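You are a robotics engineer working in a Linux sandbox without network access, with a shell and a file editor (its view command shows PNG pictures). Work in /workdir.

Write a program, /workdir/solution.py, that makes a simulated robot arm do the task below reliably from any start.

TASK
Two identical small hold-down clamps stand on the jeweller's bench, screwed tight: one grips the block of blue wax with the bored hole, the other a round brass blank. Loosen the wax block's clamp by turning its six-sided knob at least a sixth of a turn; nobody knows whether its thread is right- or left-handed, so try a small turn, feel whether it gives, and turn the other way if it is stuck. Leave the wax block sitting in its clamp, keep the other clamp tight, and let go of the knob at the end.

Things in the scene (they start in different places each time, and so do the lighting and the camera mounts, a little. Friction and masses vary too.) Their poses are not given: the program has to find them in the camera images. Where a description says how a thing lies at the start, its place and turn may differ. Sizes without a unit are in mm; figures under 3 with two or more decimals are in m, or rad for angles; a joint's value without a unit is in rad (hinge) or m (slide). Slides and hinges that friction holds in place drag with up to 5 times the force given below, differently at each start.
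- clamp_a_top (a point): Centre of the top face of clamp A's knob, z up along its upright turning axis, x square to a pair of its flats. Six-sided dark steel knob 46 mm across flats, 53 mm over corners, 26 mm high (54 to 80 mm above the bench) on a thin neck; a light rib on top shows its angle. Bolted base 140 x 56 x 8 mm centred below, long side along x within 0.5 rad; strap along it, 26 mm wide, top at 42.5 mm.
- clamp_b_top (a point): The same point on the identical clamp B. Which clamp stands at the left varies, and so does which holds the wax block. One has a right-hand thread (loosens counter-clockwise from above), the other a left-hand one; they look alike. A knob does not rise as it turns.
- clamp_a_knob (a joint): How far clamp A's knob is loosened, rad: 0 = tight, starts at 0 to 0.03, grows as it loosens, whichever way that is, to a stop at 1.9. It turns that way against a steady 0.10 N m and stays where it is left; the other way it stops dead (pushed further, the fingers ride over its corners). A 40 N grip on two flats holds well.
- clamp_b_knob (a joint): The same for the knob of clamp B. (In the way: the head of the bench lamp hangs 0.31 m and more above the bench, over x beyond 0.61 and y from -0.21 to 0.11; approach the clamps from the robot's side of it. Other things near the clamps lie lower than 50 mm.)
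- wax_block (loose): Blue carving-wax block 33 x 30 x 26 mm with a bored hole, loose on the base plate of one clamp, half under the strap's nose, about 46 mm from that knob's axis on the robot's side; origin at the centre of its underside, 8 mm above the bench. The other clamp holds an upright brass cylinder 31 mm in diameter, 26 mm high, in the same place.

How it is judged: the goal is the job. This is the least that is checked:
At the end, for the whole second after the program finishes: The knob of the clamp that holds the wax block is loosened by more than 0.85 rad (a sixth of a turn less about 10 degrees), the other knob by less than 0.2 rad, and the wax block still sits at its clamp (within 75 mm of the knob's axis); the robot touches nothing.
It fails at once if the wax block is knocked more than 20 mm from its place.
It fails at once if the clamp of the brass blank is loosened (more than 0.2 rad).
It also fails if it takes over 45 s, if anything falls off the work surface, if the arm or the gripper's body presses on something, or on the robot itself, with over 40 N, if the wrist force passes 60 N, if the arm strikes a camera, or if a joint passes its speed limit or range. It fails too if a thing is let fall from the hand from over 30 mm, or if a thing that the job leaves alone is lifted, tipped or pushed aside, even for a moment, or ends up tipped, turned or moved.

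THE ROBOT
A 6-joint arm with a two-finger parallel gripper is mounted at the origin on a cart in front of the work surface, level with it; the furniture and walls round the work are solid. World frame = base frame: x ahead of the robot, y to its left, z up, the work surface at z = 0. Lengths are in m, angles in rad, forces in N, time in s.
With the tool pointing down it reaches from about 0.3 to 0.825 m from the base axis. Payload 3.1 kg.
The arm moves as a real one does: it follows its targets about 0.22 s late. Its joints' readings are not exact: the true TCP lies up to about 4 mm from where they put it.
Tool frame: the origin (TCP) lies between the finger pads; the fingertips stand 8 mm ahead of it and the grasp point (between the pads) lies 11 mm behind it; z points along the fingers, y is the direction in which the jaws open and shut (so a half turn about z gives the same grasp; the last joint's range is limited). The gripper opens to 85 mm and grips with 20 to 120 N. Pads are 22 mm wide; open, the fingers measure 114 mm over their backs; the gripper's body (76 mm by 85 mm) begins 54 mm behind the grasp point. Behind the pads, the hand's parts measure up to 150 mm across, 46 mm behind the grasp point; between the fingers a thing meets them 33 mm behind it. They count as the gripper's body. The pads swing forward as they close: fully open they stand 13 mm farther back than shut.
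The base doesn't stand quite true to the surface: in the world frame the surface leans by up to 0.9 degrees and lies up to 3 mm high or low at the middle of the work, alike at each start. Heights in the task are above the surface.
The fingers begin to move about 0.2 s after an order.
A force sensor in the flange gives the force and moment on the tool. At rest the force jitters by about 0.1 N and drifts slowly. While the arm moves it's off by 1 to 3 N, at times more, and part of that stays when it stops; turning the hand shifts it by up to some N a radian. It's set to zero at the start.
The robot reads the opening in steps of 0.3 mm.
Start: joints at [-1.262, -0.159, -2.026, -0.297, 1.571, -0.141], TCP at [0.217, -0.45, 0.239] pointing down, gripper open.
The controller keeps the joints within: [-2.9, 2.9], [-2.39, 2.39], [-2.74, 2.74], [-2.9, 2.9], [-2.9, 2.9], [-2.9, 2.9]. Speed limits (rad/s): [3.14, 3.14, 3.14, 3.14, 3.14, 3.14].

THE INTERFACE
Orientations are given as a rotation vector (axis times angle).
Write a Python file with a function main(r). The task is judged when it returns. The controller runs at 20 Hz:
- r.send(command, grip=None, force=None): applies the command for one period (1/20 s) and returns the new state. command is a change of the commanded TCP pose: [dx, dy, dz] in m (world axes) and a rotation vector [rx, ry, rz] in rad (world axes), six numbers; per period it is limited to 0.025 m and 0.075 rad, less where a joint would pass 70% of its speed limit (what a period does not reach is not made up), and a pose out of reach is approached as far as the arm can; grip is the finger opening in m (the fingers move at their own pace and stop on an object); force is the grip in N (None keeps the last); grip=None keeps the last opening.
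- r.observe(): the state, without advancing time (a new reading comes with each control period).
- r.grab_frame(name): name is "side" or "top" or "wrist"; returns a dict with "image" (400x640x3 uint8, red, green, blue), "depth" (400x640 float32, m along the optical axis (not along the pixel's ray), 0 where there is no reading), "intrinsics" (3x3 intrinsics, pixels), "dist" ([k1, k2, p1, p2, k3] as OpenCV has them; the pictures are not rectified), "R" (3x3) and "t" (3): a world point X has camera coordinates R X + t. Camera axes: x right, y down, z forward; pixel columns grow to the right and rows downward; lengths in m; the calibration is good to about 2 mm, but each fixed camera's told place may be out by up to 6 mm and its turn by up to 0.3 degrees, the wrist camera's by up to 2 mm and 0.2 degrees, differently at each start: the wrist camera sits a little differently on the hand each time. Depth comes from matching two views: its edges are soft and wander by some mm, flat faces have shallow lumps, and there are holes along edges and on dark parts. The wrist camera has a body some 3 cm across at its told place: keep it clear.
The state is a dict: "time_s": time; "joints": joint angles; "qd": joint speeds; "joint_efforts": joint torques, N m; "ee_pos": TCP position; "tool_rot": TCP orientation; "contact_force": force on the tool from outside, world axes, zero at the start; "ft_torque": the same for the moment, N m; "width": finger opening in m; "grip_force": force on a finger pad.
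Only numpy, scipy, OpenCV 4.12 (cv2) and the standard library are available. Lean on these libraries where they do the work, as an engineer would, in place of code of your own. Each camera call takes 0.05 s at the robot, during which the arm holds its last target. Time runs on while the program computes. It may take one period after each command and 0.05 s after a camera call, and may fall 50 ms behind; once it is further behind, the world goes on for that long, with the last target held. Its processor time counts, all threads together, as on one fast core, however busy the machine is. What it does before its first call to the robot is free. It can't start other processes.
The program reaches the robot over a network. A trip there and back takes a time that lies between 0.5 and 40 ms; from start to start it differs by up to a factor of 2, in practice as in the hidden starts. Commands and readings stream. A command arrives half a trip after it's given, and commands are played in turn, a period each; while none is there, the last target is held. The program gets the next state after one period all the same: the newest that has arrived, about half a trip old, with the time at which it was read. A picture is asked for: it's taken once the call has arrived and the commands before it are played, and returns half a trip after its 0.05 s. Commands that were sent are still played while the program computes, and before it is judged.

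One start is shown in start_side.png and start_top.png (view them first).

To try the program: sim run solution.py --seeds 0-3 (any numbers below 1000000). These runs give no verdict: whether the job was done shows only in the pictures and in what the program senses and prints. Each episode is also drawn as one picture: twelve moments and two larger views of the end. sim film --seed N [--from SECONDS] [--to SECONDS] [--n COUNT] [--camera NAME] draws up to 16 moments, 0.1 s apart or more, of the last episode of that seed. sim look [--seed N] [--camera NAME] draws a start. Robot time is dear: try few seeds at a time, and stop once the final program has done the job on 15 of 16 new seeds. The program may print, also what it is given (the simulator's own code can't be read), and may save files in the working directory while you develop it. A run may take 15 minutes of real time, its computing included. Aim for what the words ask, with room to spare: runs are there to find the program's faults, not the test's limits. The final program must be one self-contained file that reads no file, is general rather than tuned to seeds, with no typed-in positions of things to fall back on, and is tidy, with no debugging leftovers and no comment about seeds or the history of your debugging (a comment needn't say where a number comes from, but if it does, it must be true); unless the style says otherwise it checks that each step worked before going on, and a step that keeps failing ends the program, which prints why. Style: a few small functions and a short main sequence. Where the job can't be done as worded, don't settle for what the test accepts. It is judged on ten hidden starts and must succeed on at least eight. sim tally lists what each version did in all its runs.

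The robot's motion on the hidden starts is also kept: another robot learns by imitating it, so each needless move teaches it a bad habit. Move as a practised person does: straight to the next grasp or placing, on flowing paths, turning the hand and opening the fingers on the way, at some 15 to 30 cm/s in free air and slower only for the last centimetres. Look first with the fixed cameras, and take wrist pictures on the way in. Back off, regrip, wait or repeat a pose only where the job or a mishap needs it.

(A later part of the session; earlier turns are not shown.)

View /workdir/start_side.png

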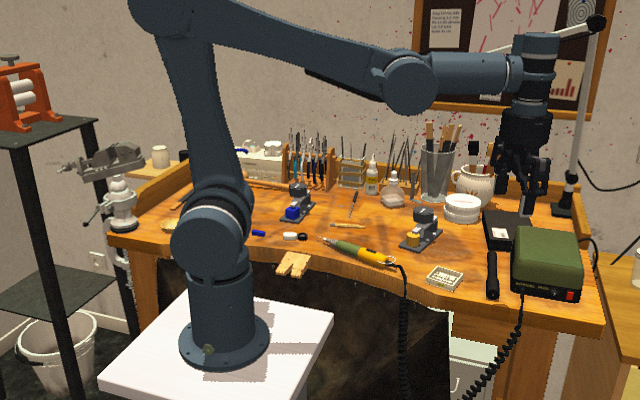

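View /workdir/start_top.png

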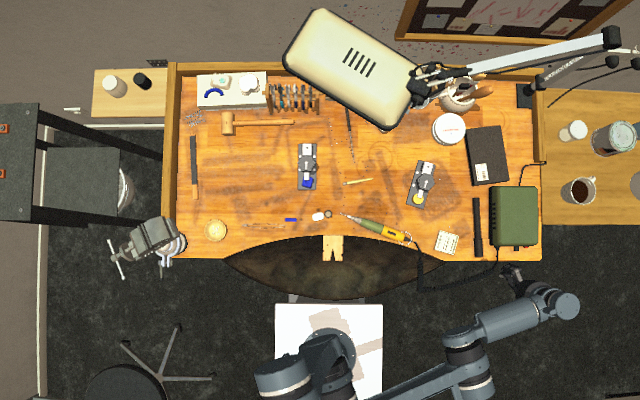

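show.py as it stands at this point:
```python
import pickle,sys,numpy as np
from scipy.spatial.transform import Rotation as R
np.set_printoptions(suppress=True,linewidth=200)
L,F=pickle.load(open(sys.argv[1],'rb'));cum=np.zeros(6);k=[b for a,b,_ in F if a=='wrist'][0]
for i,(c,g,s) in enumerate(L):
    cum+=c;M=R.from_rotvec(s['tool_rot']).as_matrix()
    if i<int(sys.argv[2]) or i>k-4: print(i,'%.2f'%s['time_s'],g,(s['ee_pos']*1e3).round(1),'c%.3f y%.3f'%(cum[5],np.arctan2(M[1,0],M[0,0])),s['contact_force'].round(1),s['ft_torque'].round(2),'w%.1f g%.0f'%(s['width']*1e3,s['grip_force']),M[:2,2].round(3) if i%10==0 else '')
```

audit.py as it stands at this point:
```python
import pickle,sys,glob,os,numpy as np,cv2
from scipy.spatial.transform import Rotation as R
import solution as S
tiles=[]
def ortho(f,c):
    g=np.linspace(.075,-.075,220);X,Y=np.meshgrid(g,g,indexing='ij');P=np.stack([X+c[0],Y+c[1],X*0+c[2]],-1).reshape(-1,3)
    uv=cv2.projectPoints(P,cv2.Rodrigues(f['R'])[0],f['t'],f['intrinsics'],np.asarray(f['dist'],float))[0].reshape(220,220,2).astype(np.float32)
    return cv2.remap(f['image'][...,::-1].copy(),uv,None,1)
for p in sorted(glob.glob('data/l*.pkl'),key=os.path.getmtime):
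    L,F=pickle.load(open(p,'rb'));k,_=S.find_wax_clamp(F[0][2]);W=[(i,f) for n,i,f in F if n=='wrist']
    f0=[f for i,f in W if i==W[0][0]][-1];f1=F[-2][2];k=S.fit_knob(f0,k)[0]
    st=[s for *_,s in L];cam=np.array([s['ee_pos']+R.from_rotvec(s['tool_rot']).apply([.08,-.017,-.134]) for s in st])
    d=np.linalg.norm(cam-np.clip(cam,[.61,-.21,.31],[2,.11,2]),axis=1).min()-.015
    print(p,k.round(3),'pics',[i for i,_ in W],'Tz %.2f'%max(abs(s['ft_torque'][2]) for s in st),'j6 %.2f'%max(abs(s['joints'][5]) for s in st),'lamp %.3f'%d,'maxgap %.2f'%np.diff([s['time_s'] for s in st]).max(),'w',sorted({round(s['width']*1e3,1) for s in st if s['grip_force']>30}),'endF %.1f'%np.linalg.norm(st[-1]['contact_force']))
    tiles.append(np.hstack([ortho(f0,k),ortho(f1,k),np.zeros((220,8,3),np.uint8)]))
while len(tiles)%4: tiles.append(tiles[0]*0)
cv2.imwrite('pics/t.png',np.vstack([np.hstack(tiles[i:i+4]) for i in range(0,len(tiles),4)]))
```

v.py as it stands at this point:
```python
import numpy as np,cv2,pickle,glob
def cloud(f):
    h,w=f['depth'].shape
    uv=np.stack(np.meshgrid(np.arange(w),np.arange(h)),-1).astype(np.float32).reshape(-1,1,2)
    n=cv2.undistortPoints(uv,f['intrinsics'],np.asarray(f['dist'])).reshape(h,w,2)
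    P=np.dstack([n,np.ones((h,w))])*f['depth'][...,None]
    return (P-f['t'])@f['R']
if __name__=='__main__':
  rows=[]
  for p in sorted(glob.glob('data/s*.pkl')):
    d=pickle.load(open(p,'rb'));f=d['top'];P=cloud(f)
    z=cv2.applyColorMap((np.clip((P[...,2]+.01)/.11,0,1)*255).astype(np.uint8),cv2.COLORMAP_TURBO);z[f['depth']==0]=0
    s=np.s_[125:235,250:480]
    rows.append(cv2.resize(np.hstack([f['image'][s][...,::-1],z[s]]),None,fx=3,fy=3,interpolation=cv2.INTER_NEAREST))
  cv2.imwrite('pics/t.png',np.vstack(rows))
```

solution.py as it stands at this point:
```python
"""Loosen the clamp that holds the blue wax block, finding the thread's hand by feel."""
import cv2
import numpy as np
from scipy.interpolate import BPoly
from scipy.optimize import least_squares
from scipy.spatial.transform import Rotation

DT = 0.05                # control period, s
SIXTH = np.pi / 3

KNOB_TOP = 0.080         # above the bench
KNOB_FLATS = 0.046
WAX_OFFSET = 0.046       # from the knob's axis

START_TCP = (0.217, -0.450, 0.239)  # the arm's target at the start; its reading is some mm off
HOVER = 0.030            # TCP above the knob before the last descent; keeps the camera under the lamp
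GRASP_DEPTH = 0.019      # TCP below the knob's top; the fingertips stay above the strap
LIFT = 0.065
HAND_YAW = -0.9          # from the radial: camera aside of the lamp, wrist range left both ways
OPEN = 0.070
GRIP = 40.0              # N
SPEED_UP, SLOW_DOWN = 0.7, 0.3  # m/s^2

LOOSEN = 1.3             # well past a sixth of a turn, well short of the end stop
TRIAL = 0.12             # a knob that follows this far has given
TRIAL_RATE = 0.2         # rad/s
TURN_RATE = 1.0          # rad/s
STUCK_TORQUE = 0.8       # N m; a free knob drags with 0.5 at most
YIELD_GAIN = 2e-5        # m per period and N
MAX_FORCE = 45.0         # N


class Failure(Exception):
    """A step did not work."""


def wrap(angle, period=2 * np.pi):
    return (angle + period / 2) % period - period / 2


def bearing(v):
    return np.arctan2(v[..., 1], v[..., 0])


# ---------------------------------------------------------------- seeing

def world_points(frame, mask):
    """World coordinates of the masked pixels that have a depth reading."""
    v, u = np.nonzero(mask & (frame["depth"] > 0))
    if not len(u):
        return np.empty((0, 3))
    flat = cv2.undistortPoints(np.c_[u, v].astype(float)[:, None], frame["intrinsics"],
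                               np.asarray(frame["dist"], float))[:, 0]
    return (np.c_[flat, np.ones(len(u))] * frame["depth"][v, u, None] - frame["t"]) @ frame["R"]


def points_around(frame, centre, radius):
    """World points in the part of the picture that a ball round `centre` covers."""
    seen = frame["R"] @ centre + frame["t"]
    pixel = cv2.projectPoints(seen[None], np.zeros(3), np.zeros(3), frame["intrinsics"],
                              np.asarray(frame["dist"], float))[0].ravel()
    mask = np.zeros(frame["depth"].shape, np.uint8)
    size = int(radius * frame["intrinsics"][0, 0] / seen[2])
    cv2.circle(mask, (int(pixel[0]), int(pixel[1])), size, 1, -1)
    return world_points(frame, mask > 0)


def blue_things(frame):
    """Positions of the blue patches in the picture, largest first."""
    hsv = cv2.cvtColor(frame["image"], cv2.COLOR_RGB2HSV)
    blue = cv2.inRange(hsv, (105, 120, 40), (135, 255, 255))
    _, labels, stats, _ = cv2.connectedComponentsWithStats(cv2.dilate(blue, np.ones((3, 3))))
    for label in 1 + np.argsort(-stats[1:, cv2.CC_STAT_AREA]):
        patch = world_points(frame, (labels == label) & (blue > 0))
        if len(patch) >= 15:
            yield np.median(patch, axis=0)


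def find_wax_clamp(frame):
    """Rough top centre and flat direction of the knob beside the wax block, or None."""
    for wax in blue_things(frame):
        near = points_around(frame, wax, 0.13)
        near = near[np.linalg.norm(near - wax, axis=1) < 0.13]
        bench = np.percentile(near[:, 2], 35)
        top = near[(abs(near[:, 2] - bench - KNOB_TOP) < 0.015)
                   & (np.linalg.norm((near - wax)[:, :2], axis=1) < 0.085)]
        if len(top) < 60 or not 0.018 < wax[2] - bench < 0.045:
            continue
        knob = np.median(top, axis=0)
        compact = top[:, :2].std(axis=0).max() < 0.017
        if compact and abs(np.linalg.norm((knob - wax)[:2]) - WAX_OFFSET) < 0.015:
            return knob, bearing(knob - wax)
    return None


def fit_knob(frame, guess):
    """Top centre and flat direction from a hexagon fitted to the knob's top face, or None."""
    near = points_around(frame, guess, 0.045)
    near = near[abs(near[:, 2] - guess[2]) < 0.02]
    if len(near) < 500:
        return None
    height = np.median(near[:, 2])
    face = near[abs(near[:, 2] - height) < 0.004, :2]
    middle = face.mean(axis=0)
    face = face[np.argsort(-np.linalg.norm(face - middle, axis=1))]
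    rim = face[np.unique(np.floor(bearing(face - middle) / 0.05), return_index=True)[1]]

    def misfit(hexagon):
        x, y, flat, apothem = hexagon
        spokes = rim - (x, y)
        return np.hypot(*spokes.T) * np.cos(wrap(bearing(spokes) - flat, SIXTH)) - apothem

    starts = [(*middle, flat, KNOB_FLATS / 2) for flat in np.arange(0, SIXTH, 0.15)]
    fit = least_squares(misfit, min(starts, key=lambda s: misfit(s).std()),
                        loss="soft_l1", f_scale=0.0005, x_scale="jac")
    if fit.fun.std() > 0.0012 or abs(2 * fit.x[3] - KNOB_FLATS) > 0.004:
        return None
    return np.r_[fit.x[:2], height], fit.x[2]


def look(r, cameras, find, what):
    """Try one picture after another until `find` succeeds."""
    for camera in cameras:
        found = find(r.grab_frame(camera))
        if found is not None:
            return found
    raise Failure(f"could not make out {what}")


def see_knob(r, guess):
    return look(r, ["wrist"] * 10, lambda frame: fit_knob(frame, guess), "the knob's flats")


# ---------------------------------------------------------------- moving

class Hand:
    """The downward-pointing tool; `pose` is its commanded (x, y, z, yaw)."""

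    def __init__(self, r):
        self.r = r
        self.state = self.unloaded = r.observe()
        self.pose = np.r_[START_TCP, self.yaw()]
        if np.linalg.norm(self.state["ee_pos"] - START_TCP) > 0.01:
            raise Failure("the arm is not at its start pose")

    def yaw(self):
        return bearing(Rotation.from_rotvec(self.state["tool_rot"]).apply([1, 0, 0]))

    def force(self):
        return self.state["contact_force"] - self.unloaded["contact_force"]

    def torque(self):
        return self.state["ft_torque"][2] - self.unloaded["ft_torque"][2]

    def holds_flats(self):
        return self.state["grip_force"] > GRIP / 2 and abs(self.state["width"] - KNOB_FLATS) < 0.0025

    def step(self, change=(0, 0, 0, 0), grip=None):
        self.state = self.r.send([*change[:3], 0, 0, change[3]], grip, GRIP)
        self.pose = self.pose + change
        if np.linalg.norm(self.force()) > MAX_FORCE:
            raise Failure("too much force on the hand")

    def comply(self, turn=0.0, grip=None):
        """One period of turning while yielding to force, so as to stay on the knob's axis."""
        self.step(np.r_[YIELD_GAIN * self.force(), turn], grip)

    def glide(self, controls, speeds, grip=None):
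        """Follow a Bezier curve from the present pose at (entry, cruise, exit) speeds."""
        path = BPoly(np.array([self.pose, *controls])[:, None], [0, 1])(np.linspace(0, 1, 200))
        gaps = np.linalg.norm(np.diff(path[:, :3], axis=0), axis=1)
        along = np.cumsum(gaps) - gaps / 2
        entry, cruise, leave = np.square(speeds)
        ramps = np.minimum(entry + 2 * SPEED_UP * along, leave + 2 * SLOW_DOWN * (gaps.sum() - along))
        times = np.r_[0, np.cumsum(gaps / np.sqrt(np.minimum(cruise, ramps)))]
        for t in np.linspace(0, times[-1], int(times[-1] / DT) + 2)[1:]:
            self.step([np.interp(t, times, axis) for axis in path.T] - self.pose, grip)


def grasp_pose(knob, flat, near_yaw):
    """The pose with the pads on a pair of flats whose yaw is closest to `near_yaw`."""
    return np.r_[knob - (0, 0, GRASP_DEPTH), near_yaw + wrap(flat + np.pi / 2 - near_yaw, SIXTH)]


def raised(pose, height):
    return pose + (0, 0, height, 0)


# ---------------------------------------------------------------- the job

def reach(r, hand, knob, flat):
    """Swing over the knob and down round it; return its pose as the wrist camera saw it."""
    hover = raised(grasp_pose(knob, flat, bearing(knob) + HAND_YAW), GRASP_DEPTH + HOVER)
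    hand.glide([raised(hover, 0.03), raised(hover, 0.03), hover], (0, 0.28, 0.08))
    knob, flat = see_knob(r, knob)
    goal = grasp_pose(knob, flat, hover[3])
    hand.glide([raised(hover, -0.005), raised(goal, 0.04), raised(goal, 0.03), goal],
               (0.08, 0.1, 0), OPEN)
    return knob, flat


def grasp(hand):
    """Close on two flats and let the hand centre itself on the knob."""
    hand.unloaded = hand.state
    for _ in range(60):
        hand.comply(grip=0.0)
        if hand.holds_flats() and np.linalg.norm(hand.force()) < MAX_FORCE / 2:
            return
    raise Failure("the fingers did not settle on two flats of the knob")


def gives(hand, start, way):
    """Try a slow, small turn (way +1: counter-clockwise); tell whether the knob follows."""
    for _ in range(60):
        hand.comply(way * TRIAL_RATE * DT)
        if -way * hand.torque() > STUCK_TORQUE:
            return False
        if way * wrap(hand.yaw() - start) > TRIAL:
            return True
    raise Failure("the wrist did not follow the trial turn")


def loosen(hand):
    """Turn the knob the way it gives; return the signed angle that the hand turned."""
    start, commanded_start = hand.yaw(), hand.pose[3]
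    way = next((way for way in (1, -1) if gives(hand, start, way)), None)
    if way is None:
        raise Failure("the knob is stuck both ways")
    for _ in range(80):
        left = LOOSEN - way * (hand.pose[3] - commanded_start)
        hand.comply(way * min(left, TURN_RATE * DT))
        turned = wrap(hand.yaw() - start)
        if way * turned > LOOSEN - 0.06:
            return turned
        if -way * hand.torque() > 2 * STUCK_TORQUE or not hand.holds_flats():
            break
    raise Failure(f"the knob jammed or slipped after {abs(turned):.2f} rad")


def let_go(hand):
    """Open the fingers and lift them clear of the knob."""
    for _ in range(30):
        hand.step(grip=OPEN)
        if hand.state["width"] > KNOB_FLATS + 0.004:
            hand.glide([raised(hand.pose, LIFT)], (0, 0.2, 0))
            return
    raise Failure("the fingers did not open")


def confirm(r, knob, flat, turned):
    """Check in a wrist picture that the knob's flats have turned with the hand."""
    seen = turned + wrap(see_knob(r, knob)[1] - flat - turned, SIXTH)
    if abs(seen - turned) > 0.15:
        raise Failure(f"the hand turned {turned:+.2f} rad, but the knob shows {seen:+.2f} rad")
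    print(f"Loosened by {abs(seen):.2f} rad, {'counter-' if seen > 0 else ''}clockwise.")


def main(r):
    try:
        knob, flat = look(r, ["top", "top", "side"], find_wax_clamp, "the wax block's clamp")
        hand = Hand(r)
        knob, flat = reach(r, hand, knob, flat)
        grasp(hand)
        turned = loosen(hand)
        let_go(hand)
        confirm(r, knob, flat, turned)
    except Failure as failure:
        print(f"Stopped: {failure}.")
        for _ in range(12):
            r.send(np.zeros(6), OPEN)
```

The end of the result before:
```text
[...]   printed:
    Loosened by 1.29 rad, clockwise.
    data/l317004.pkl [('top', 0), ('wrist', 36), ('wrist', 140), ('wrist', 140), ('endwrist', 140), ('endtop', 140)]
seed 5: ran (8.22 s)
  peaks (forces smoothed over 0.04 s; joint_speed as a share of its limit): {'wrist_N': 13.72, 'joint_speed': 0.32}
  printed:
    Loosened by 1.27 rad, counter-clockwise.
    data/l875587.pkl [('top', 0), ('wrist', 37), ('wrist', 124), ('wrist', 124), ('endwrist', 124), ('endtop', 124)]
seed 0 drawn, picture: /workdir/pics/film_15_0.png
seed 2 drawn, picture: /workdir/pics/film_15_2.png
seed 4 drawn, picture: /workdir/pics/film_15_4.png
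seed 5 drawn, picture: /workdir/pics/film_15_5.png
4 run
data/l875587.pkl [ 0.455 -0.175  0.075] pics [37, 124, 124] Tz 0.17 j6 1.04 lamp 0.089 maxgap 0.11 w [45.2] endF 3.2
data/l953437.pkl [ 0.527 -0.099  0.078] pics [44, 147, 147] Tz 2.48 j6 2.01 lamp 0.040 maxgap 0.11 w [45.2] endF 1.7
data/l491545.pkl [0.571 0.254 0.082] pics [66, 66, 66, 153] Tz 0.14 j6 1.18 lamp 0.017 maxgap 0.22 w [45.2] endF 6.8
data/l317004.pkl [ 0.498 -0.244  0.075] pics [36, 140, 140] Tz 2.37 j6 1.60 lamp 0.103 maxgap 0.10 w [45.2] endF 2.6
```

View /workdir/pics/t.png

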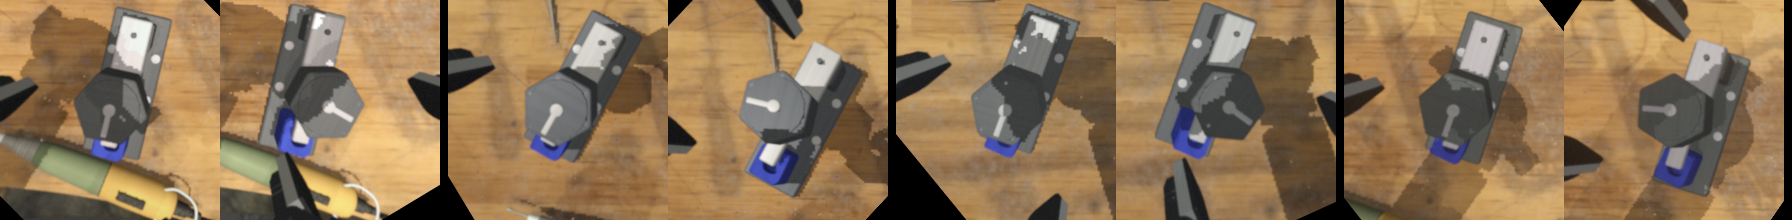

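```bash
cd /workdir; python3 show.py data/l953437.pkl 0 | sed -n '1,68p;85,110p'; python3 - <<'E'
from v import *
d=pickle.load(open('data/s491545.pkl','rb'));P=cloud(d['top']).reshape(-1,3)
Q=P[(P[:,2]>.29)&(P[:,2]<.6)&(P[:,0]>.5)&(P[:,0]<.9)]
for y in np.arange(-.3,.2,.04):
    q=Q[abs(Q[:,1]-y)<.02]
    if len(q):print(round(y,2),q[q[:,0].argmin()].round(3))
E
```

View /workdir/pics/film_15_0.png

```text
41 2.15 None [ 515.2 -113.9  136.7] c0.089 y-1.031 [-0.3 -0.6  0. ] [ 0.03 -0.01  0.01] w85.4 g0 
42 2.20 None [ 520.1 -108.   133.1] c0.089 y-1.030 [-0.7 -0.4  0. ] [-0.04 -0.01 -0.  ] w85.4 g0 
43 2.25 None [ 524.  -103.4  129. ] c0.089 y-1.028 [-1.1 -0.   0.5] [ 0.02 -0.03 -0.  ] w85.4 g0 
44 2.36 0.07 [529.2 -97.6 119.4] c0.090 y-1.028 [ 0.2  0.  -0.3] [ 0.04 -0.01  0.01] w85.4 g0 
45 2.41 0.07 [530.7 -96.6 115.8] c0.092 y-1.028 [0.  0.1 0.1] [0.03 0.02 0.01] w85.4 g0 
46 2.46 0.07 [532.2 -96.4 113.2] c0.094 y-1.028 [-0.3 -0.4 -1. ] [ 0.04 -0.01  0.  ] w85.4 g0 
47 2.51 0.07 [533.8 -97.  111.4] c0.095 y-1.028 [ 0.2 -0.2 -0.6] [-0.   -0.01  0.  ] w85.4 g0 
48 2.56 0.07 [534.8 -97.3 109.2] c0.096 y-1.028 [ 0.6 -0.2  1.4] [-0.02 -0.03 -0.  ] w79.8 g0 
49 2.61 0.07 [533.8 -97.  104.6] c0.096 y-1.028 [ 0.1 -0.2  0.4] [0.02 0.01 0.01] w73.2 g0 
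50 2.66 0.07 [532.3 -96.5  99.3] c0.096 y-1.027 [-0.8  0.  -0.2] [0.01 0.03 0.01] w70.2 g0 [0.005 0.   ]
51 2.71 0.07 [531.2 -96.6  94.2] c0.096 y-1.025 [0.1 0.2 0.3] [0.02 0.03 0.01] w70.0 g0 
52 2.76 0.07 [530.2 -97.   89.2] c0.096 y-1.025 [ 0.6  1.1 -0.6] [-0.01  0.01 -0.01] w70.0 g0 
53 2.81 0.07 [529.4 -97.3  84.3] c0.096 y-1.024 [-0.3 -0.5 -0.2] [0.01 0.02 0.  ] w70.0 g0 
54 2.86 0.07 [528.7 -97.7  79.5] c0.096 y-1.024 [-0.4 -0.1 -0.8] [0.01 0.01 0.01] w70.0 g0 
55 2.91 0.07 [528.2 -98.   75.2] c0.096 y-1.024 [-0.5  0.2 -1. ] [0.01 0.   0.  ] w70.0 g0 
56 2.96 0.07 [527.9 -98.2  71.3] c0.096 y-1.025 [-0.2 -0.2 -0.4] [0. 0. 0.] w70.0 g0 
57 3.01 0.07 [527.6 -98.5  68. ] c0.096 y-1.025 [-0.1 -0.7 -0.2] [ 0.01  0.   -0.  ] w70.0 g0 
58 3.06 0.0 [527.4 -98.6  65.3] c0.096 y-1.025 [-0.5 -0.8  0.3] [0.   0.   0.01] w70.0 g0 
59 3.11 0.0 [527.3 -98.8  63.2] c0.096 y-1.025 [ 0.4 -0.6  0.2] [0.   0.01 0.02] w70.0 g0 
60 3.16 0.0 [527.2 -98.8  61.8] c0.096 y-1.025 [ 0.6 -0.3  0.5] [0.01 0.01 0.01] w70.0 g0 [-0.  0.]
61 3.21 0.0 [527.2 -98.9  60.9] c0.096 y-1.025 [ 0.3 -0.8  0.2] [0.   0.01 0.01] w70.0 g0 
62 3.26 0.0 [527.2 -99.   60.3] c0.096 y-1.025 [ 0.5 -0.6  0.1] [0.01 0.01 0.01] w64.1 g0 
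63 3.31 0.0 [527.2 -99.   59.9] c0.096 y-1.025 [ 0.6 -0.9  0.7] [0.   0.02 0.  ] w56.9 g0 
64 3.36 0.0 [527.3 -98.9  59.7] c0.096 y-1.026 [ 2.5 -3.5  3.1] [ 0.2  -1.07 -0.04] w49.5 g4 
65 3.41 0.0 [528.5 -98.1  60.7] c0.096 y-1.027 [14.3  1.5 -2.4] [ 0.03 -2.56 -0.07] w45.2 g49 
66 3.46 None [528.6 -98.1  60.7] c0.106 y-1.027 [ 9.9  2.7 -1.7] [ 0.43 -1.49 -0.04] w45.2 g49 
67 3.51 None [528.6 -98.1  60.7] c0.116 y-1.027 [8.  6.5 3.5] [ 1.34 -1.15 -0.05] w45.2 g50 
68 3.56 None [528.6 -98.2  60.7] c0.126 y-1.025 [7.3 7.3 3.5] [ 1.52 -1.05 -0.1 ] w45.2 g50 
69 3.61 None [528.6 -98.1  60.6] c0.136 y-1.020 [6.1 5.5 5.8] [ 1.09 -0.85 -0.11] w45.2 g50 
70 3.66 None [528.6 -98.1  60.6] c0.146 y-1.014 [5.2 4.8 5.7] [ 0.87 -0.74 -0.11] w45.2 g50 [0.005 0.001]
71 3.71 None [528.6 -98.1  60.6] c0.156 y-1.007 [4.4 6.1 7.4] [ 1.08 -0.62 -0.26] w45.2 g50 
72 3.76 None [528.6 -98.2  60.6] c0.166 y-1.002 [3.5 7.7 8.1] [ 1.38 -0.57 -0.73] w45.2 g51 
73 3.81 None [528.6 -98.2  60.6] c0.176 y-0.996 [3.8 8.5 8.3] [ 1.42 -0.61 -1.23] w45.2 g52 
74 3.86 None [528.6 -98.2  60.6] c0.166 y-0.989 [4.3 7.8 8.3] [ 1.34 -0.68 -1.77] w45.2 g54 
75 3.91 None [528.6 -98.2  60.6] c0.156 y-0.984 [4.5 8.3 7.9] [ 1.35 -0.73 -2.22] w45.2 g55 
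76 3.96 None [528.6 -98.2  60.6] c0.146 y-0.981 [4.3 8.7 7.9] [ 1.44 -0.73 -2.45] w45.2 g56 
77 4.01 None [528.6 -98.2  60.6] c0.136 y-0.980 [4.8 9.  8.2] [ 1.51 -0.72 -2.48] w45.2 g56 
78 4.06 None [528.6 -98.2  60.6] c0.126 y-0.980 [4.6 8.9 8.2] [ 1.5  -0.72 -2.47] w45.2 g56 
79 4.11 None [528.6 -98.2  60.6] c0.116 y-0.982 [4.4 8.9 8.2] [ 1.46 -0.7  -2.23] w45.2 g56 
80 4.16 None [528.6 -98.2  60.6] c0.106 y-0.987 [3.6 8.  8.2] [ 1.38 -0.69 -1.79] w45.2 g54 [0.005 0.002]
81 4.21 None [528.6 -98.2  60.6] c0.096 y-0.993 [3.6 7.9 8.3] [ 1.28 -0.64 -1.3 ] w45.2 g53 
82 4.26 None [528.6 -98.1  60.6] c0.086 y-0.999 [4.4 5.4 7.7] [ 0.95 -0.6  -0.78] w45.2 g51 
83 4.31 None [528.6 -98.1  60.6] c0.076 y-1.006 [4.3 4.1 7.3] [ 0.72 -0.55 -0.21] w45.2 g50 
84 4.36 None [528.6 -98.1  60.6] c0.066 y-1.009 [4.6 2.9 7.1] [ 0.54 -0.53  0.07] w45.2 g50 
85 4.41 None [528.6 -98.1  60.6] c0.056 y-1.017 [4.9 2.4 7.1] [ 0.4  -0.54  0.18] w45.2 g50 
86 4.46 None [528.6 -98.   60.6] c0.046 y-1.027 [4.7 2.5 7.5] [ 0.35 -0.61  0.17] w45.2 g50 
87 4.51 None [528.6 -98.   60.6] c0.036 y-1.037 [3.9 2.3 7. ] [ 0.3  -0.6   0.16] w45.2 g50 
88 4.56 None [528.7 -98.   60.6] c0.026 y-1.047 [4.4 1.6 7. ] [ 0.23 -0.6   0.17] w45.2 g50 
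89 4.61 None [528.7 -98.   60.6] c0.016 y-1.057 [4.3 0.7 6.7] [ 0.19 -0.61  0.17] w45.2 g50 
90 4.66 None [528.7 -98.   60.6] c0.006 y-1.067 [4.1 0.7 6.5] [ 0.16 -0.62  0.17] w45.2 g50 [0.003 0.001]
91 4.71 None [528.7 -98.   60.6] c-0.004 y-1.077 [ 4.2 -0.1  6.5] [ 0.13 -0.61  0.17] w45.2 g50 
92 4.76 None [528.7 -98.   60.6] c-0.014 y-1.087 [4.2 0.2 5.6] [ 0.1  -0.61  0.17] w45.2 g50 
93 4.81 None [528.7 -97.9  60.6] c-0.024 y-1.097 [4.5 0.6 5. ] [ 0.08 -0.6   0.17] w45.2 g50 
94 4.86 None [528.8 -97.9  60.6] c-0.034 y-1.107 [ 4.6 -0.2  5.2] [ 0.06 -0.61  0.17] w45.2 g50 
95 4.91 None [528.8 -97.9  60.6] c-0.044 y-1.117 [ 3.8 -0.4  5.1] [ 0.05 -0.6   0.17] w45.2 g50 
96 4.96 None [528.8 -97.9  60.6] c-0.054 y-1.127 [ 3.3 -0.6  4.8] [ 0.03 -0.6   0.17] w45.2 g50 
97 5.01 None [528.8 -97.9  60.6] c-0.064 y-1.137 [ 3.8 -0.1  4.4] [ 0.1  -0.64  0.16] w45.2 g50 
98 5.06 None [528.8 -97.9  60.6] c-0.074 y-1.149 [ 3.7 -0.4  4.3] [ 0.05 -0.76  0.17] w45.2 g50 
99 5.11 None [528.8 -97.8  60.7] c-0.124 y-1.160 [ 4.  -2.   3.7] [-0.08 -0.79  0.17] w45.2 g50 
100 5.16 None [528.9 -97.8  60.7] c-0.174 y-1.173 [ 3.1 -2.6  3.9] [-0.22 -0.79  0.16] w45.2 g50 [-0.002  0.   ]
101 5.21 None [528.9 -97.8  60.7] c-0.224 y-1.194 [ 2.5 -2.6  3.5] [-0.12 -0.79  0.17] w45.2 g50 
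102 5.26 None [528.9 -97.8  60.7] c-0.274 y-1.222 [ 3.6 -2.6  2.8] [-0.2  -0.87  0.18] w45.2 g50 
103 5.31 None [529.  -97.8  60.7] c-0.324 y-1.257 [ 3.8 -1.6  1.4] [-0.14 -0.98  0.18] w45.2 g50 
104 5.36 None [529.  -97.7  60.7] c-0.374 y-1.297 [ 4.1 -2.4  1.3] [-0.21 -1.12  0.17] w45.2 g49 
105 5.41 None [529.1 -97.7  60.7] c-0.424 y-1.340 [ 5.  -1.9  0.6] [-0.23 -1.28  0.18] w45.2 g49 
106 5.46 None [529.1 -97.7  60.7] c-0.474 y-1.385 [ 6.4 -3.2 -1.6] [-0.24 -1.46  0.19] w45.2 g49 
107 5.51 None [529.2 -97.7  60.7] c-0.524 y-1.432 [ 6.3 -3.2 -2.4] [-0.25 -1.64  0.2 ] w45.2 g49 
108 5.56 None [529.3 -97.7  60.7] c-0.574 y-1.480 [ 7.6 -2.6 -2.7] [-0.28 -1.79  0.2 ] w45.2 g49 
125 6.41 None [530.5 -97.9  60.7] c-1.204 y-2.275 [-8.7 -0.6  7.5] [0.93 1.92 0.18] w45.2 g50 
126 6.46 0.07 [530.5 -97.9  60.6] c-1.204 y-2.291 [-8.8 -0.5  7.4] [0.91 1.79 0.19] w45.2 g50 
127 6.51 0.07 [530.5 -97.9  60.7] c-1.204 y-2.302 [-8.4 -1.2  7.1] [0.89 1.71 0.19] w45.2 g50 
128 6.56 0.07 [530.5 -97.9  60.7] c-1.204 y-2.310 [-7.6 -1.3  6.6] [0.89 1.66 0.19] w45.2 g50 
129 6.61 0.07 [530.5 -97.9  60.7] c-1.204 y-2.315 [-7.7 -1.2  6.1] [0.87 1.62 0.18] w45.2 g50 
130 6.66 0.07 [530.3 -98.3  60.3] c-1.204 y-2.319 [-2.8 -1.4 -1.1] [0.   0.07 0.04] w51.1 g0 [-0.005 -0.   ]
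131 6.71 None [530.9 -98.2  60.9] c-1.204 y-2.321 [-0.7 -1.3 -0.7] [ 0.01 -0.    0.03] w58.5 g0 
132 6.76 None [531.4 -98.2  61.4] c-1.204 y-2.323 [-0.4 -1.1 -0.6] [ 0.01 -0.02  0.02] w65.7 g0 
133 6.81 None [531.9 -98.   61.8] c-1.204 y-2.323 [-0.1 -1.4  0.6] [ 0.01 -0.02  0.02] w69.7 g0 
134 6.86 None [531.9 -97.7  61.7] c-1.204 y-2.324 [-0.5 -0.8  0.3] [ 0.01 -0.04  0.02] w70.0 g0 
135 6.91 None [531.1 -97.3  61.8] c-1.204 y-2.324 [-1.6 -0.7 -1.3] [0.02 0.   0.02] w70.0 g0 
136 6.96 None [531.  -97.1  64.4] c-1.204 y-2.324 [-1.2 -0.4 -0.9] [ 0.01 -0.01  0.03] w70.0 g0 
137 7.01 None [531.5 -97.1  69.3] c-1.204 y-2.324 [-0.8 -1.4 -0.3] [ 0.02 -0.01  0.04] w70.0 g0 
138 7.06 None [532.2 -97.2  75.3] c-1.204 y-2.324 [-0.9 -1.  -0.6] [ 0.01 -0.02  0.03] w70.0 g0 
139 7.11 None [532.6 -97.2  81.5] c-1.204 y-2.324 [-0.9 -0.8  0.3] [ 0.01 -0.02  0.03] w70.0 g0 
140 7.16 None [532.8 -97.2  87.6] c-1.204 y-2.324 [-0.9 -1.   0.3] [ 0.01 -0.    0.02] w70.0 g0 [-0.004 -0.001]
141 7.21 None [532.9 -97.2  93.6] c-1.204 y-2.324 [-1.5 -0.7  0.2] [ 0.01 -0.01  0.03] w70.0 g0 
142 7.26 None [533.  -97.2  99.3] c-1.204 y-2.324 [-1.6 -1.2  0. ] [ 0.   -0.02  0.02] w70.0 g0 
143 7.31 None [533.  -97.2 104.5] c-1.204 y-2.324 [-1.1 -1.1  0.2] [ 0.   -0.01  0.03] w70.0 g0 
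144 7.36 None [533.  -97.2 109.1] c-1.204 y-2.324 [-1.3  0.1 -0.1] [ 0.01 -0.01  0.  ] w70.0 g0 
145 7.41 None [533.  -97.2 113.3] c-1.204 y-2.324 [-1.3 -1.1  0.2] [ 0.01 -0.01  0.02] w70.0 g0 
146 7.46 None [533.  -97.2 116.9] c-1.204 y-2.324 [-1.4 -0.9 -0.4] [ 0.01 -0.02  0.02] w70.0 g0 
-0.3 [ 0.712 -0.282  0.381]
-0.26 [ 0.699 -0.26   0.393]
-0.22 [ 0.652 -0.201  0.366]
-0.18 [ 0.631 -0.162  0.306]
-0.14 [ 0.606 -0.123  0.322]
-0.1 [ 0.606 -0.119  0.319]
-0.06 [ 0.634 -0.079  0.324]
-0.02 [ 0.655 -0.038  0.342]
0.02 [0.678 0.001 0.345]
0.06 [0.703 0.04  0.35 ]
0.1 [0.723 0.082 0.361]
0.14 [0.874 0.151 0.444]
0.18 [0.876 0.197 0.427]
```

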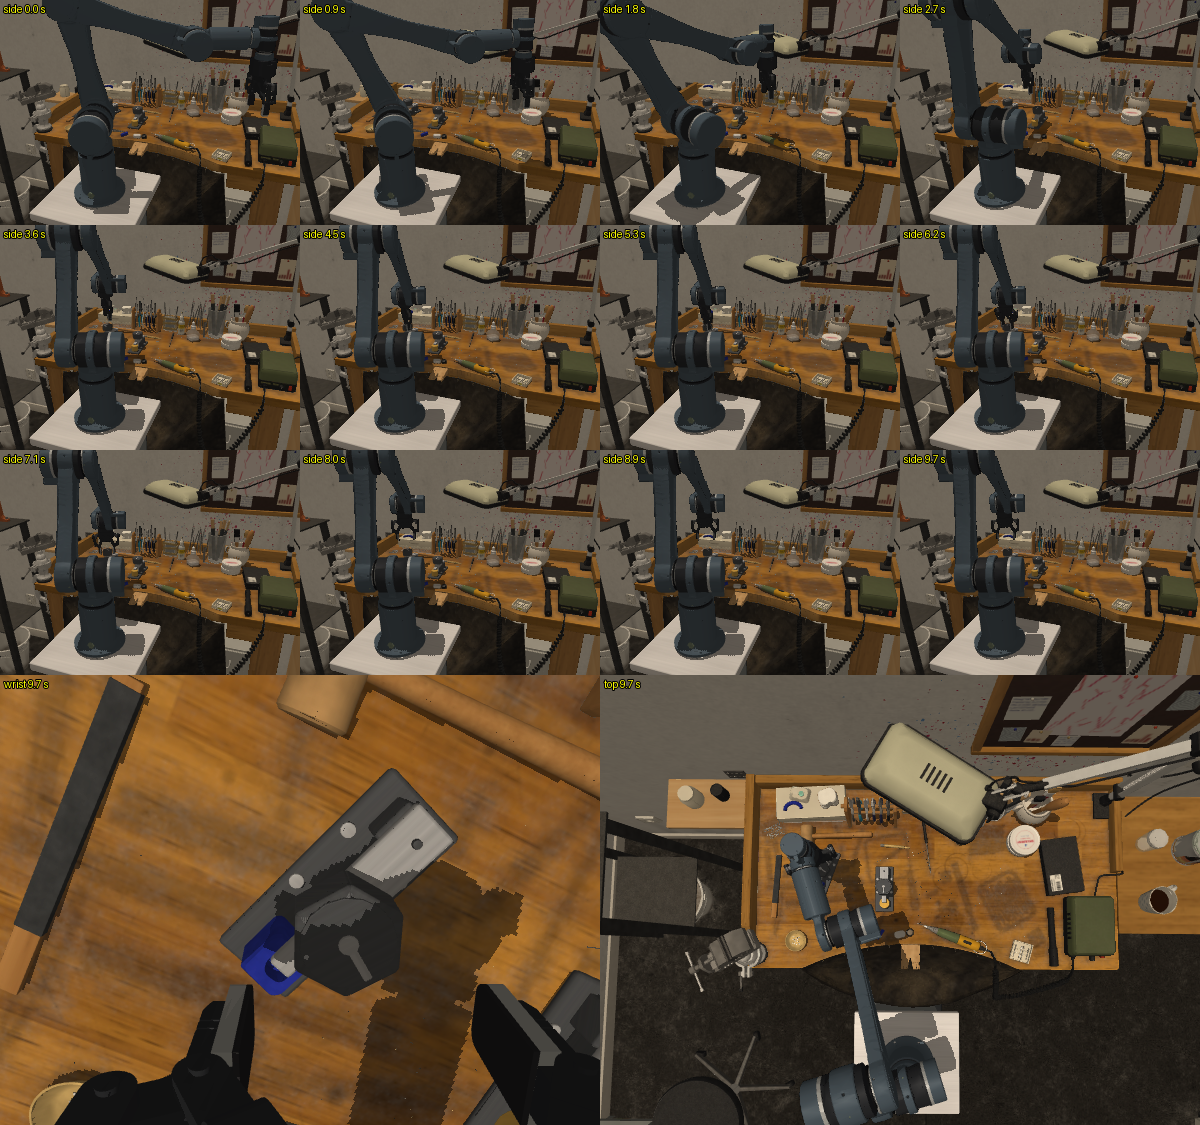

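```bash
cd /workdir; python3 - <<'E'
s=open('solution.py').read()
if 'UNWIND' not in s:
    s=s.replace('''STUCK_TORQUE:
            return False''','''STUCK_TORQUE:
            hand.comply(-way * UNWIND)
            return False''')
    s=s.replace('''TURN_RATE = ''','''UNWIND = 0.06            # takes back the target's lead over the wrist when the knob is stuck
TURN_RATE = ''',1)
open('solution.py','w').write(s)
import solution as S,glob,pickle
for p in sorted(glob.glob('data/s*.pkl')):
    d=pickle.load(open(p,'rb'));print([None if x is None else (x[0].round(3),round(float(x[1]),2)) for x in (S.find_wax_clamp(d[c]) for c in('top','side'))])
E
grep -n UNWIND solution.py; rm data/l*.pkl; cat solution.py logwrap.py > dev.py; sim run dev.py --seeds 100-107 | grep -v -e drawn -e data/; python3 audit.py
```

View /workdir/pics/t.png

```text
[(array([ 0.494, -0.24 ,  0.072]), -0.37), (array([ 0.489, -0.248,  0.068]), -0.41)]
[(array([0.542, 0.235, 0.084]), 0.08), None]
[(array([ 0.461, -0.162,  0.082]), 0.11), (array([ 0.448, -0.164,  0.072]), 0.15)]
[(array([0.581, 0.253, 0.077]), -0.36), None]
[(array([ 0.454, -0.169,  0.076]), -0.26), (array([ 0.438, -0.177,  0.079]), -0.23)]
[(array([ 0.534, -0.097,  0.079]), -0.5), (array([ 0.524, -0.099,  0.079]), -0.59)]
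27:UNWIND = 0.06            # takes back the target's lead over the wrist when the knob is stuck
218:            hand.comply(-way * UNWIND)
seed 100: ran (9.46 s)
  peaks (forces smoothed over 0.04 s; joint_speed as a share of its limit): {'wrist_N': 10.84, 'joint_speed': 0.32}
  printed:
    Loosened by 1.32 rad, counter-clockwise.
seed 101: ran (10.31 s)
  peaks (forces smoothed over 0.04 s; joint_speed as a share of its limit): {'wrist_N': 15.09, 'joint_speed': 0.32}
  printed:
    Loosened by 1.28 rad, clockwise.
seed 102: ran (8.77 s)
  peaks (forces smoothed over 0.04 s; joint_speed as a share of its limit): {'wrist_N': 12.22, 'joint_speed': 0.32}
  printed:
    Loosened by 1.27 rad, clockwise.
seed 103: ran (8.07 s)
  peaks (forces smoothed over 0.04 s; joint_speed as a share of its limit): {'wrist_N': 13.71, 'joint_speed': 0.32}
  printed:
    Loosened by 1.27 rad, counter-clockwise.
seed 104: ran (9.57 s)
  peaks (forces smoothed over 0.04 s; joint_speed as a share of its limit): {'wrist_N': 16.4, 'joint_speed': 0.32}
  printed:
    Loosened by 1.29 rad, counter-clockwise.
seed 105: ran (8.86 s)
  peaks (forces smoothed over 0.04 s; joint_speed as a share of its limit): {'wrist_N': 25.27, 'joint_speed': 0.32}
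  printed:
    Loosened by 1.30 rad, clockwise.
seed 106: ran (9.56 s)
  peaks (forces smoothed over 0.04 s; joint_speed as a share of its limit): {'wrist_N': 11.47, 'joint_speed': 0.32}
  printed:
    Loosened by 1.29 rad, clockwise.
seed 107: ran (9.27 s)
  peaks (forces smoothed over 0.04 s; joint_speed as a share of its limit): {'wrist_N': 16.38, 'joint_speed': 0.32}
  printed:
    Loosened by 1.28 rad, counter-clockwise.
8 run
data/l859283.pkl [ 0.451 -0.259  0.076] pics [34, 121, 121] Tz 0.45 j6 0.68 lamp 0.081 maxgap 0.11 w [45.2] endF 1.3
data/l558557.pkl [ 0.531 -0.203  0.075] pics [40, 40, 135] Tz 1.64 j6 2.41 lamp 0.096 maxgap 0.16 w [45.2] endF 0.5
data/l734496.pkl [0.559 0.325 0.082] pics [70, 167] Tz 1.78 j6 2.40 lamp 0.036 maxgap 0.10 w [45.2] endF 2.6
data/l870355.pkl [0.515 0.232 0.08 ] pics [62, 150] Tz 0.19 j6 1.03 lamp 0.044 maxgap 0.11 w [45.2] endF 3.1
data/l705437.pkl [0.537 0.218 0.081] pics [63, 150, 150, 150] Tz 0.56 j6 1.29 lamp 0.038 maxgap 0.11 w [45.2] endF 1.3
data/l843469.pkl [ 0.525 -0.263  0.077] pics [38, 138] Tz 1.89 j6 2.24 lamp 0.131 maxgap 0.10 w [45.2] endF 4.5
data/l824830.pkl [0.517 0.147 0.081] pics [57, 152] Tz 1.72 j6 2.30 lamp 0.047 maxgap 0.10 w [45.2] endF 2.4
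data/l198746.pkl [0.502 0.144 0.078] pics [57, 144, 144, 144] Tz 0.21 j6 1.27 lamp 0.061 maxgap 0.11 w [45.2] endF 3.7
```

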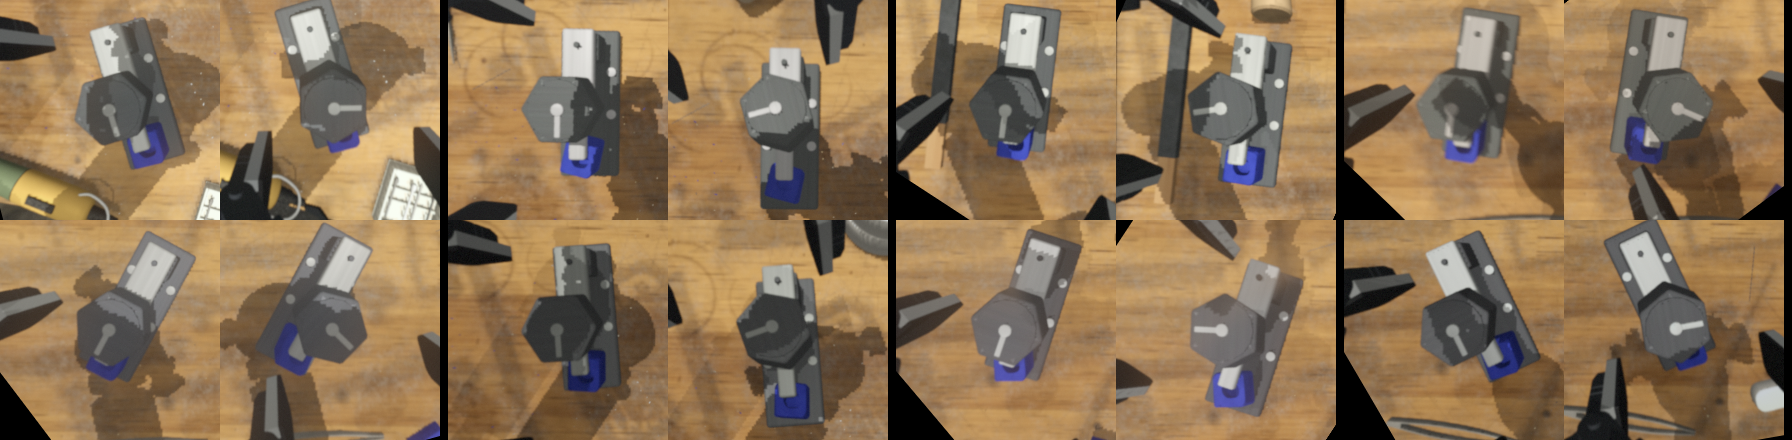

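```bash
cd /workdir; sim run solution.py --seeds 200-207 | grep -v drawn; python3 - <<'E'
import cv2,glob,numpy as np
T=[cv2.resize(cv2.imread(p)[675:],None,fx=.75,fy=.75) for p in sorted(glob.glob('pics/film_*_20[0-7].png'))]
print(len(T))
if len(T)%2:T.append(T[0]*0)
cv2.imwrite('pics/t.png',np.vstack([np.hstack(T[i:i+2]) for i in range(0,len(T),2)]))
E
sim tally; sed -n 1,45p solution.py
```

View /workdir/pics/t.png

```text
seed 200: ran (9.07 s)
  peaks (forces smoothed over 0.04 s; joint_speed as a share of its limit): {'wrist_N': 14.34, 'joint_speed': 0.4}
  printed:
    Loosened by 1.27 rad, counter-clockwise.
seed 201: ran (9.06 s)
  peaks (forces smoothed over 0.04 s; joint_speed as a share of its limit): {'wrist_N': 10.9, 'joint_speed': 0.32}
  printed:
    Loosened by 1.29 rad, counter-clockwise.
seed 202: ran (8.26 s)
  peaks (forces smoothed over 0.04 s; joint_speed as a share of its limit): {'wrist_N': 23.71, 'joint_speed': 0.32}
  printed:
    Loosened by 1.30 rad, clockwise.
seed 203: ran (8.87 s)
  peaks (forces smoothed over 0.04 s; joint_speed as a share of its limit): {'wrist_N': 15.35, 'joint_speed': 0.32}
  printed:
    Loosened by 1.26 rad, counter-clockwise.
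seed 204: ran (9.46 s)
  peaks (forces smoothed over 0.04 s; joint_speed as a share of its limit): {'wrist_N': 8.92, 'joint_speed': 0.32}
  printed:
    Loosened by 1.29 rad, counter-clockwise.
seed 205: ran (8.66 s)
  peaks (forces smoothed over 0.04 s; joint_speed as a share of its limit): {'wrist_N': 24.57, 'joint_speed': 0.31}
  printed:
    Loosened by 1.29 rad, counter-clockwise.
seed 206: ran (9.22 s)
  peaks (forces smoothed over 0.04 s; joint_speed as a share of its limit): {'wrist_N': 8.61, 'joint_speed': 0.32}
  printed:
    Loosened by 1.31 rad, counter-clockwise.
seed 207: ran (8.57 s)
  peaks (forces smoothed over 0.04 s; joint_speed as a share of its limit): {'wrist_N': 17.45, 'joint_speed': 0.32}
  printed:
    Loosened by 1.29 rad, clockwise.
8 run
8
version 1, probe.py: 6 runs, on seeds 0-5; peak wrist force 0 N, highest fall 0 mm, largest shift of a thing to be left alone 0 mm
version 2, probe2.py: 3 runs, on seeds 0,3-4; peak wrist force 3 N, highest fall 0 mm, largest shift of a thing to be left alone 0 mm
version 3, dev.py: 2 runs, on seeds 3-4; peak wrist force 36 N, highest fall 0 mm, largest shift of a thing to be left alone 0 mm
version 4, dev.py: 4 runs, on seeds 0,2,4-5; peak wrist force 22 N, highest fall 0 mm, largest shift of a thing to be left alone 0 mm
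version 5, dev.py: 8 runs, on seeds 100-107; peak wrist force 25 N, highest fall 0 mm, largest shift of a thing to be left alone 0 mm
version 6, solution.py as it stands: 8 runs, on seeds 200-207; peak wrist force 25 N, highest fall 0 mm, largest shift of a thing to be left alone 0 mm
"""Loosen the clamp that holds the blue wax block, finding the thread's hand by feel."""
import cv2
import numpy as np
from scipy.interpolate import BPoly
from scipy.optimize import least_squares
from scipy.spatial.transform import Rotation

DT = 0.05                # control period, s
SIXTH = np.pi / 3

KNOB_TOP = 0.080         # above the bench
KNOB_FLATS = 0.046
WAX_OFFSET = 0.046       # from the knob's axis

START_TCP = (0.217, -0.450, 0.239)  # the arm's target at the start; its reading is some mm off
HOVER = 0.030            # TCP above the knob before the last descent; keeps the camera under the lamp
GRASP_DEPTH = 0.019      # TCP below the knob's top; the fingertips stay above the strap
LIFT = 0.065
HAND_YAW = -0.9          # from the radial: camera aside of the lamp, wrist range left both ways
OPEN = 0.070
GRIP = 40.0              # N
SPEED_UP, SLOW_DOWN = 0.7, 0.3  # m/s^2

LOOSEN = 1.3             # well past a sixth of a turn, well short of the end stop
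TRIAL = 0.12             # a knob that follows this far has given
TRIAL_RATE = 0.2         # rad/s
UNWIND = 0.06            # takes back the target's lead over the wrist when the knob is stuck
TURN_RATE = 1.0          # rad/s
STUCK_TORQUE = 0.8       # N m; a free knob drags with 0.5 at most
YIELD_GAIN = 2e-5        # m per period and N
MAX_FORCE = 45.0         # N


class Failure(Exception):
    """A step did not work."""


def wrap(angle, period=2 * np.pi):
    return (angle + period / 2) % period - period / 2


def bearing(v):
    return np.arctan2(v[..., 1], v[..., 0])
```

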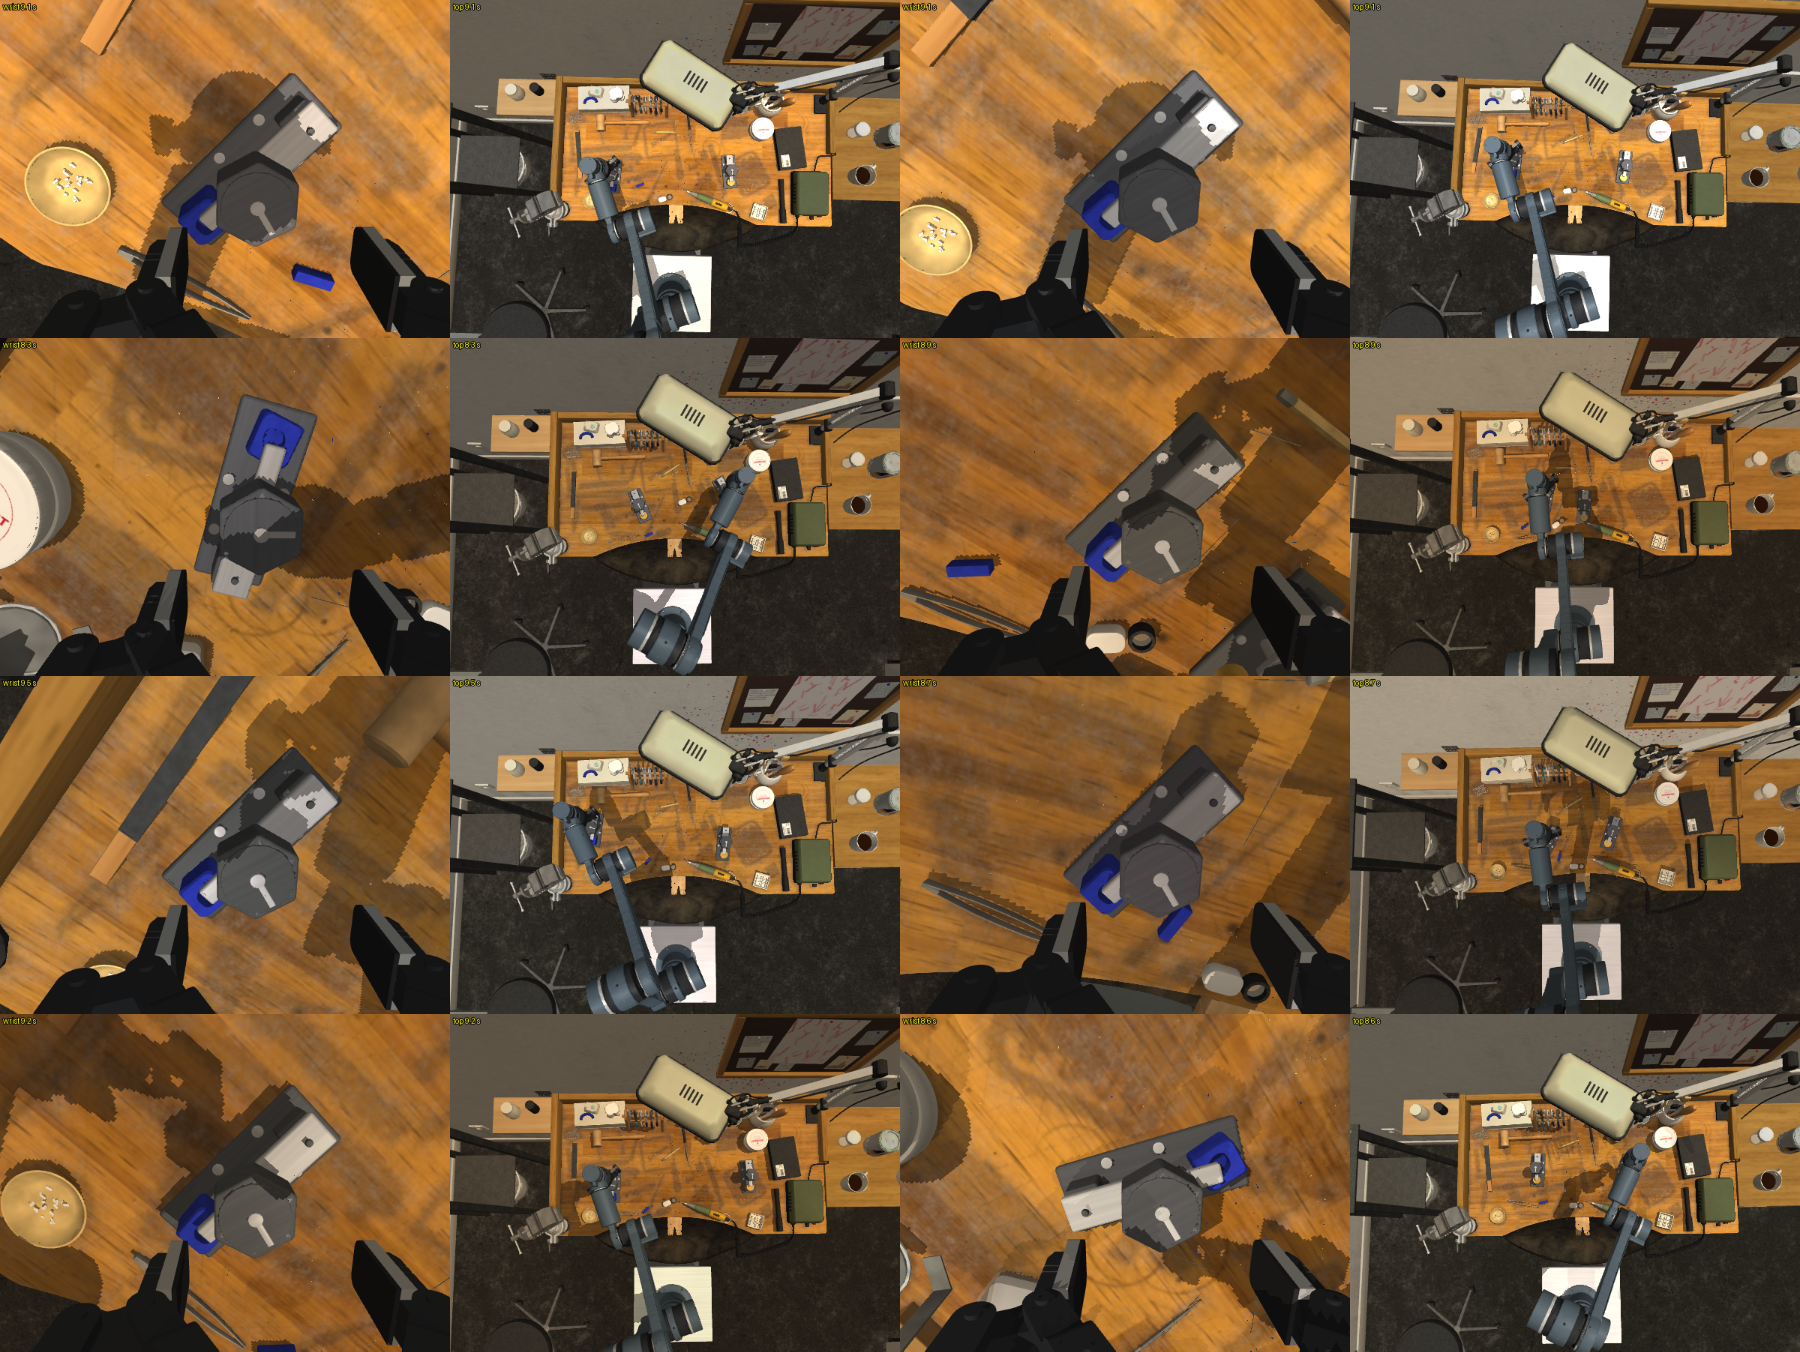

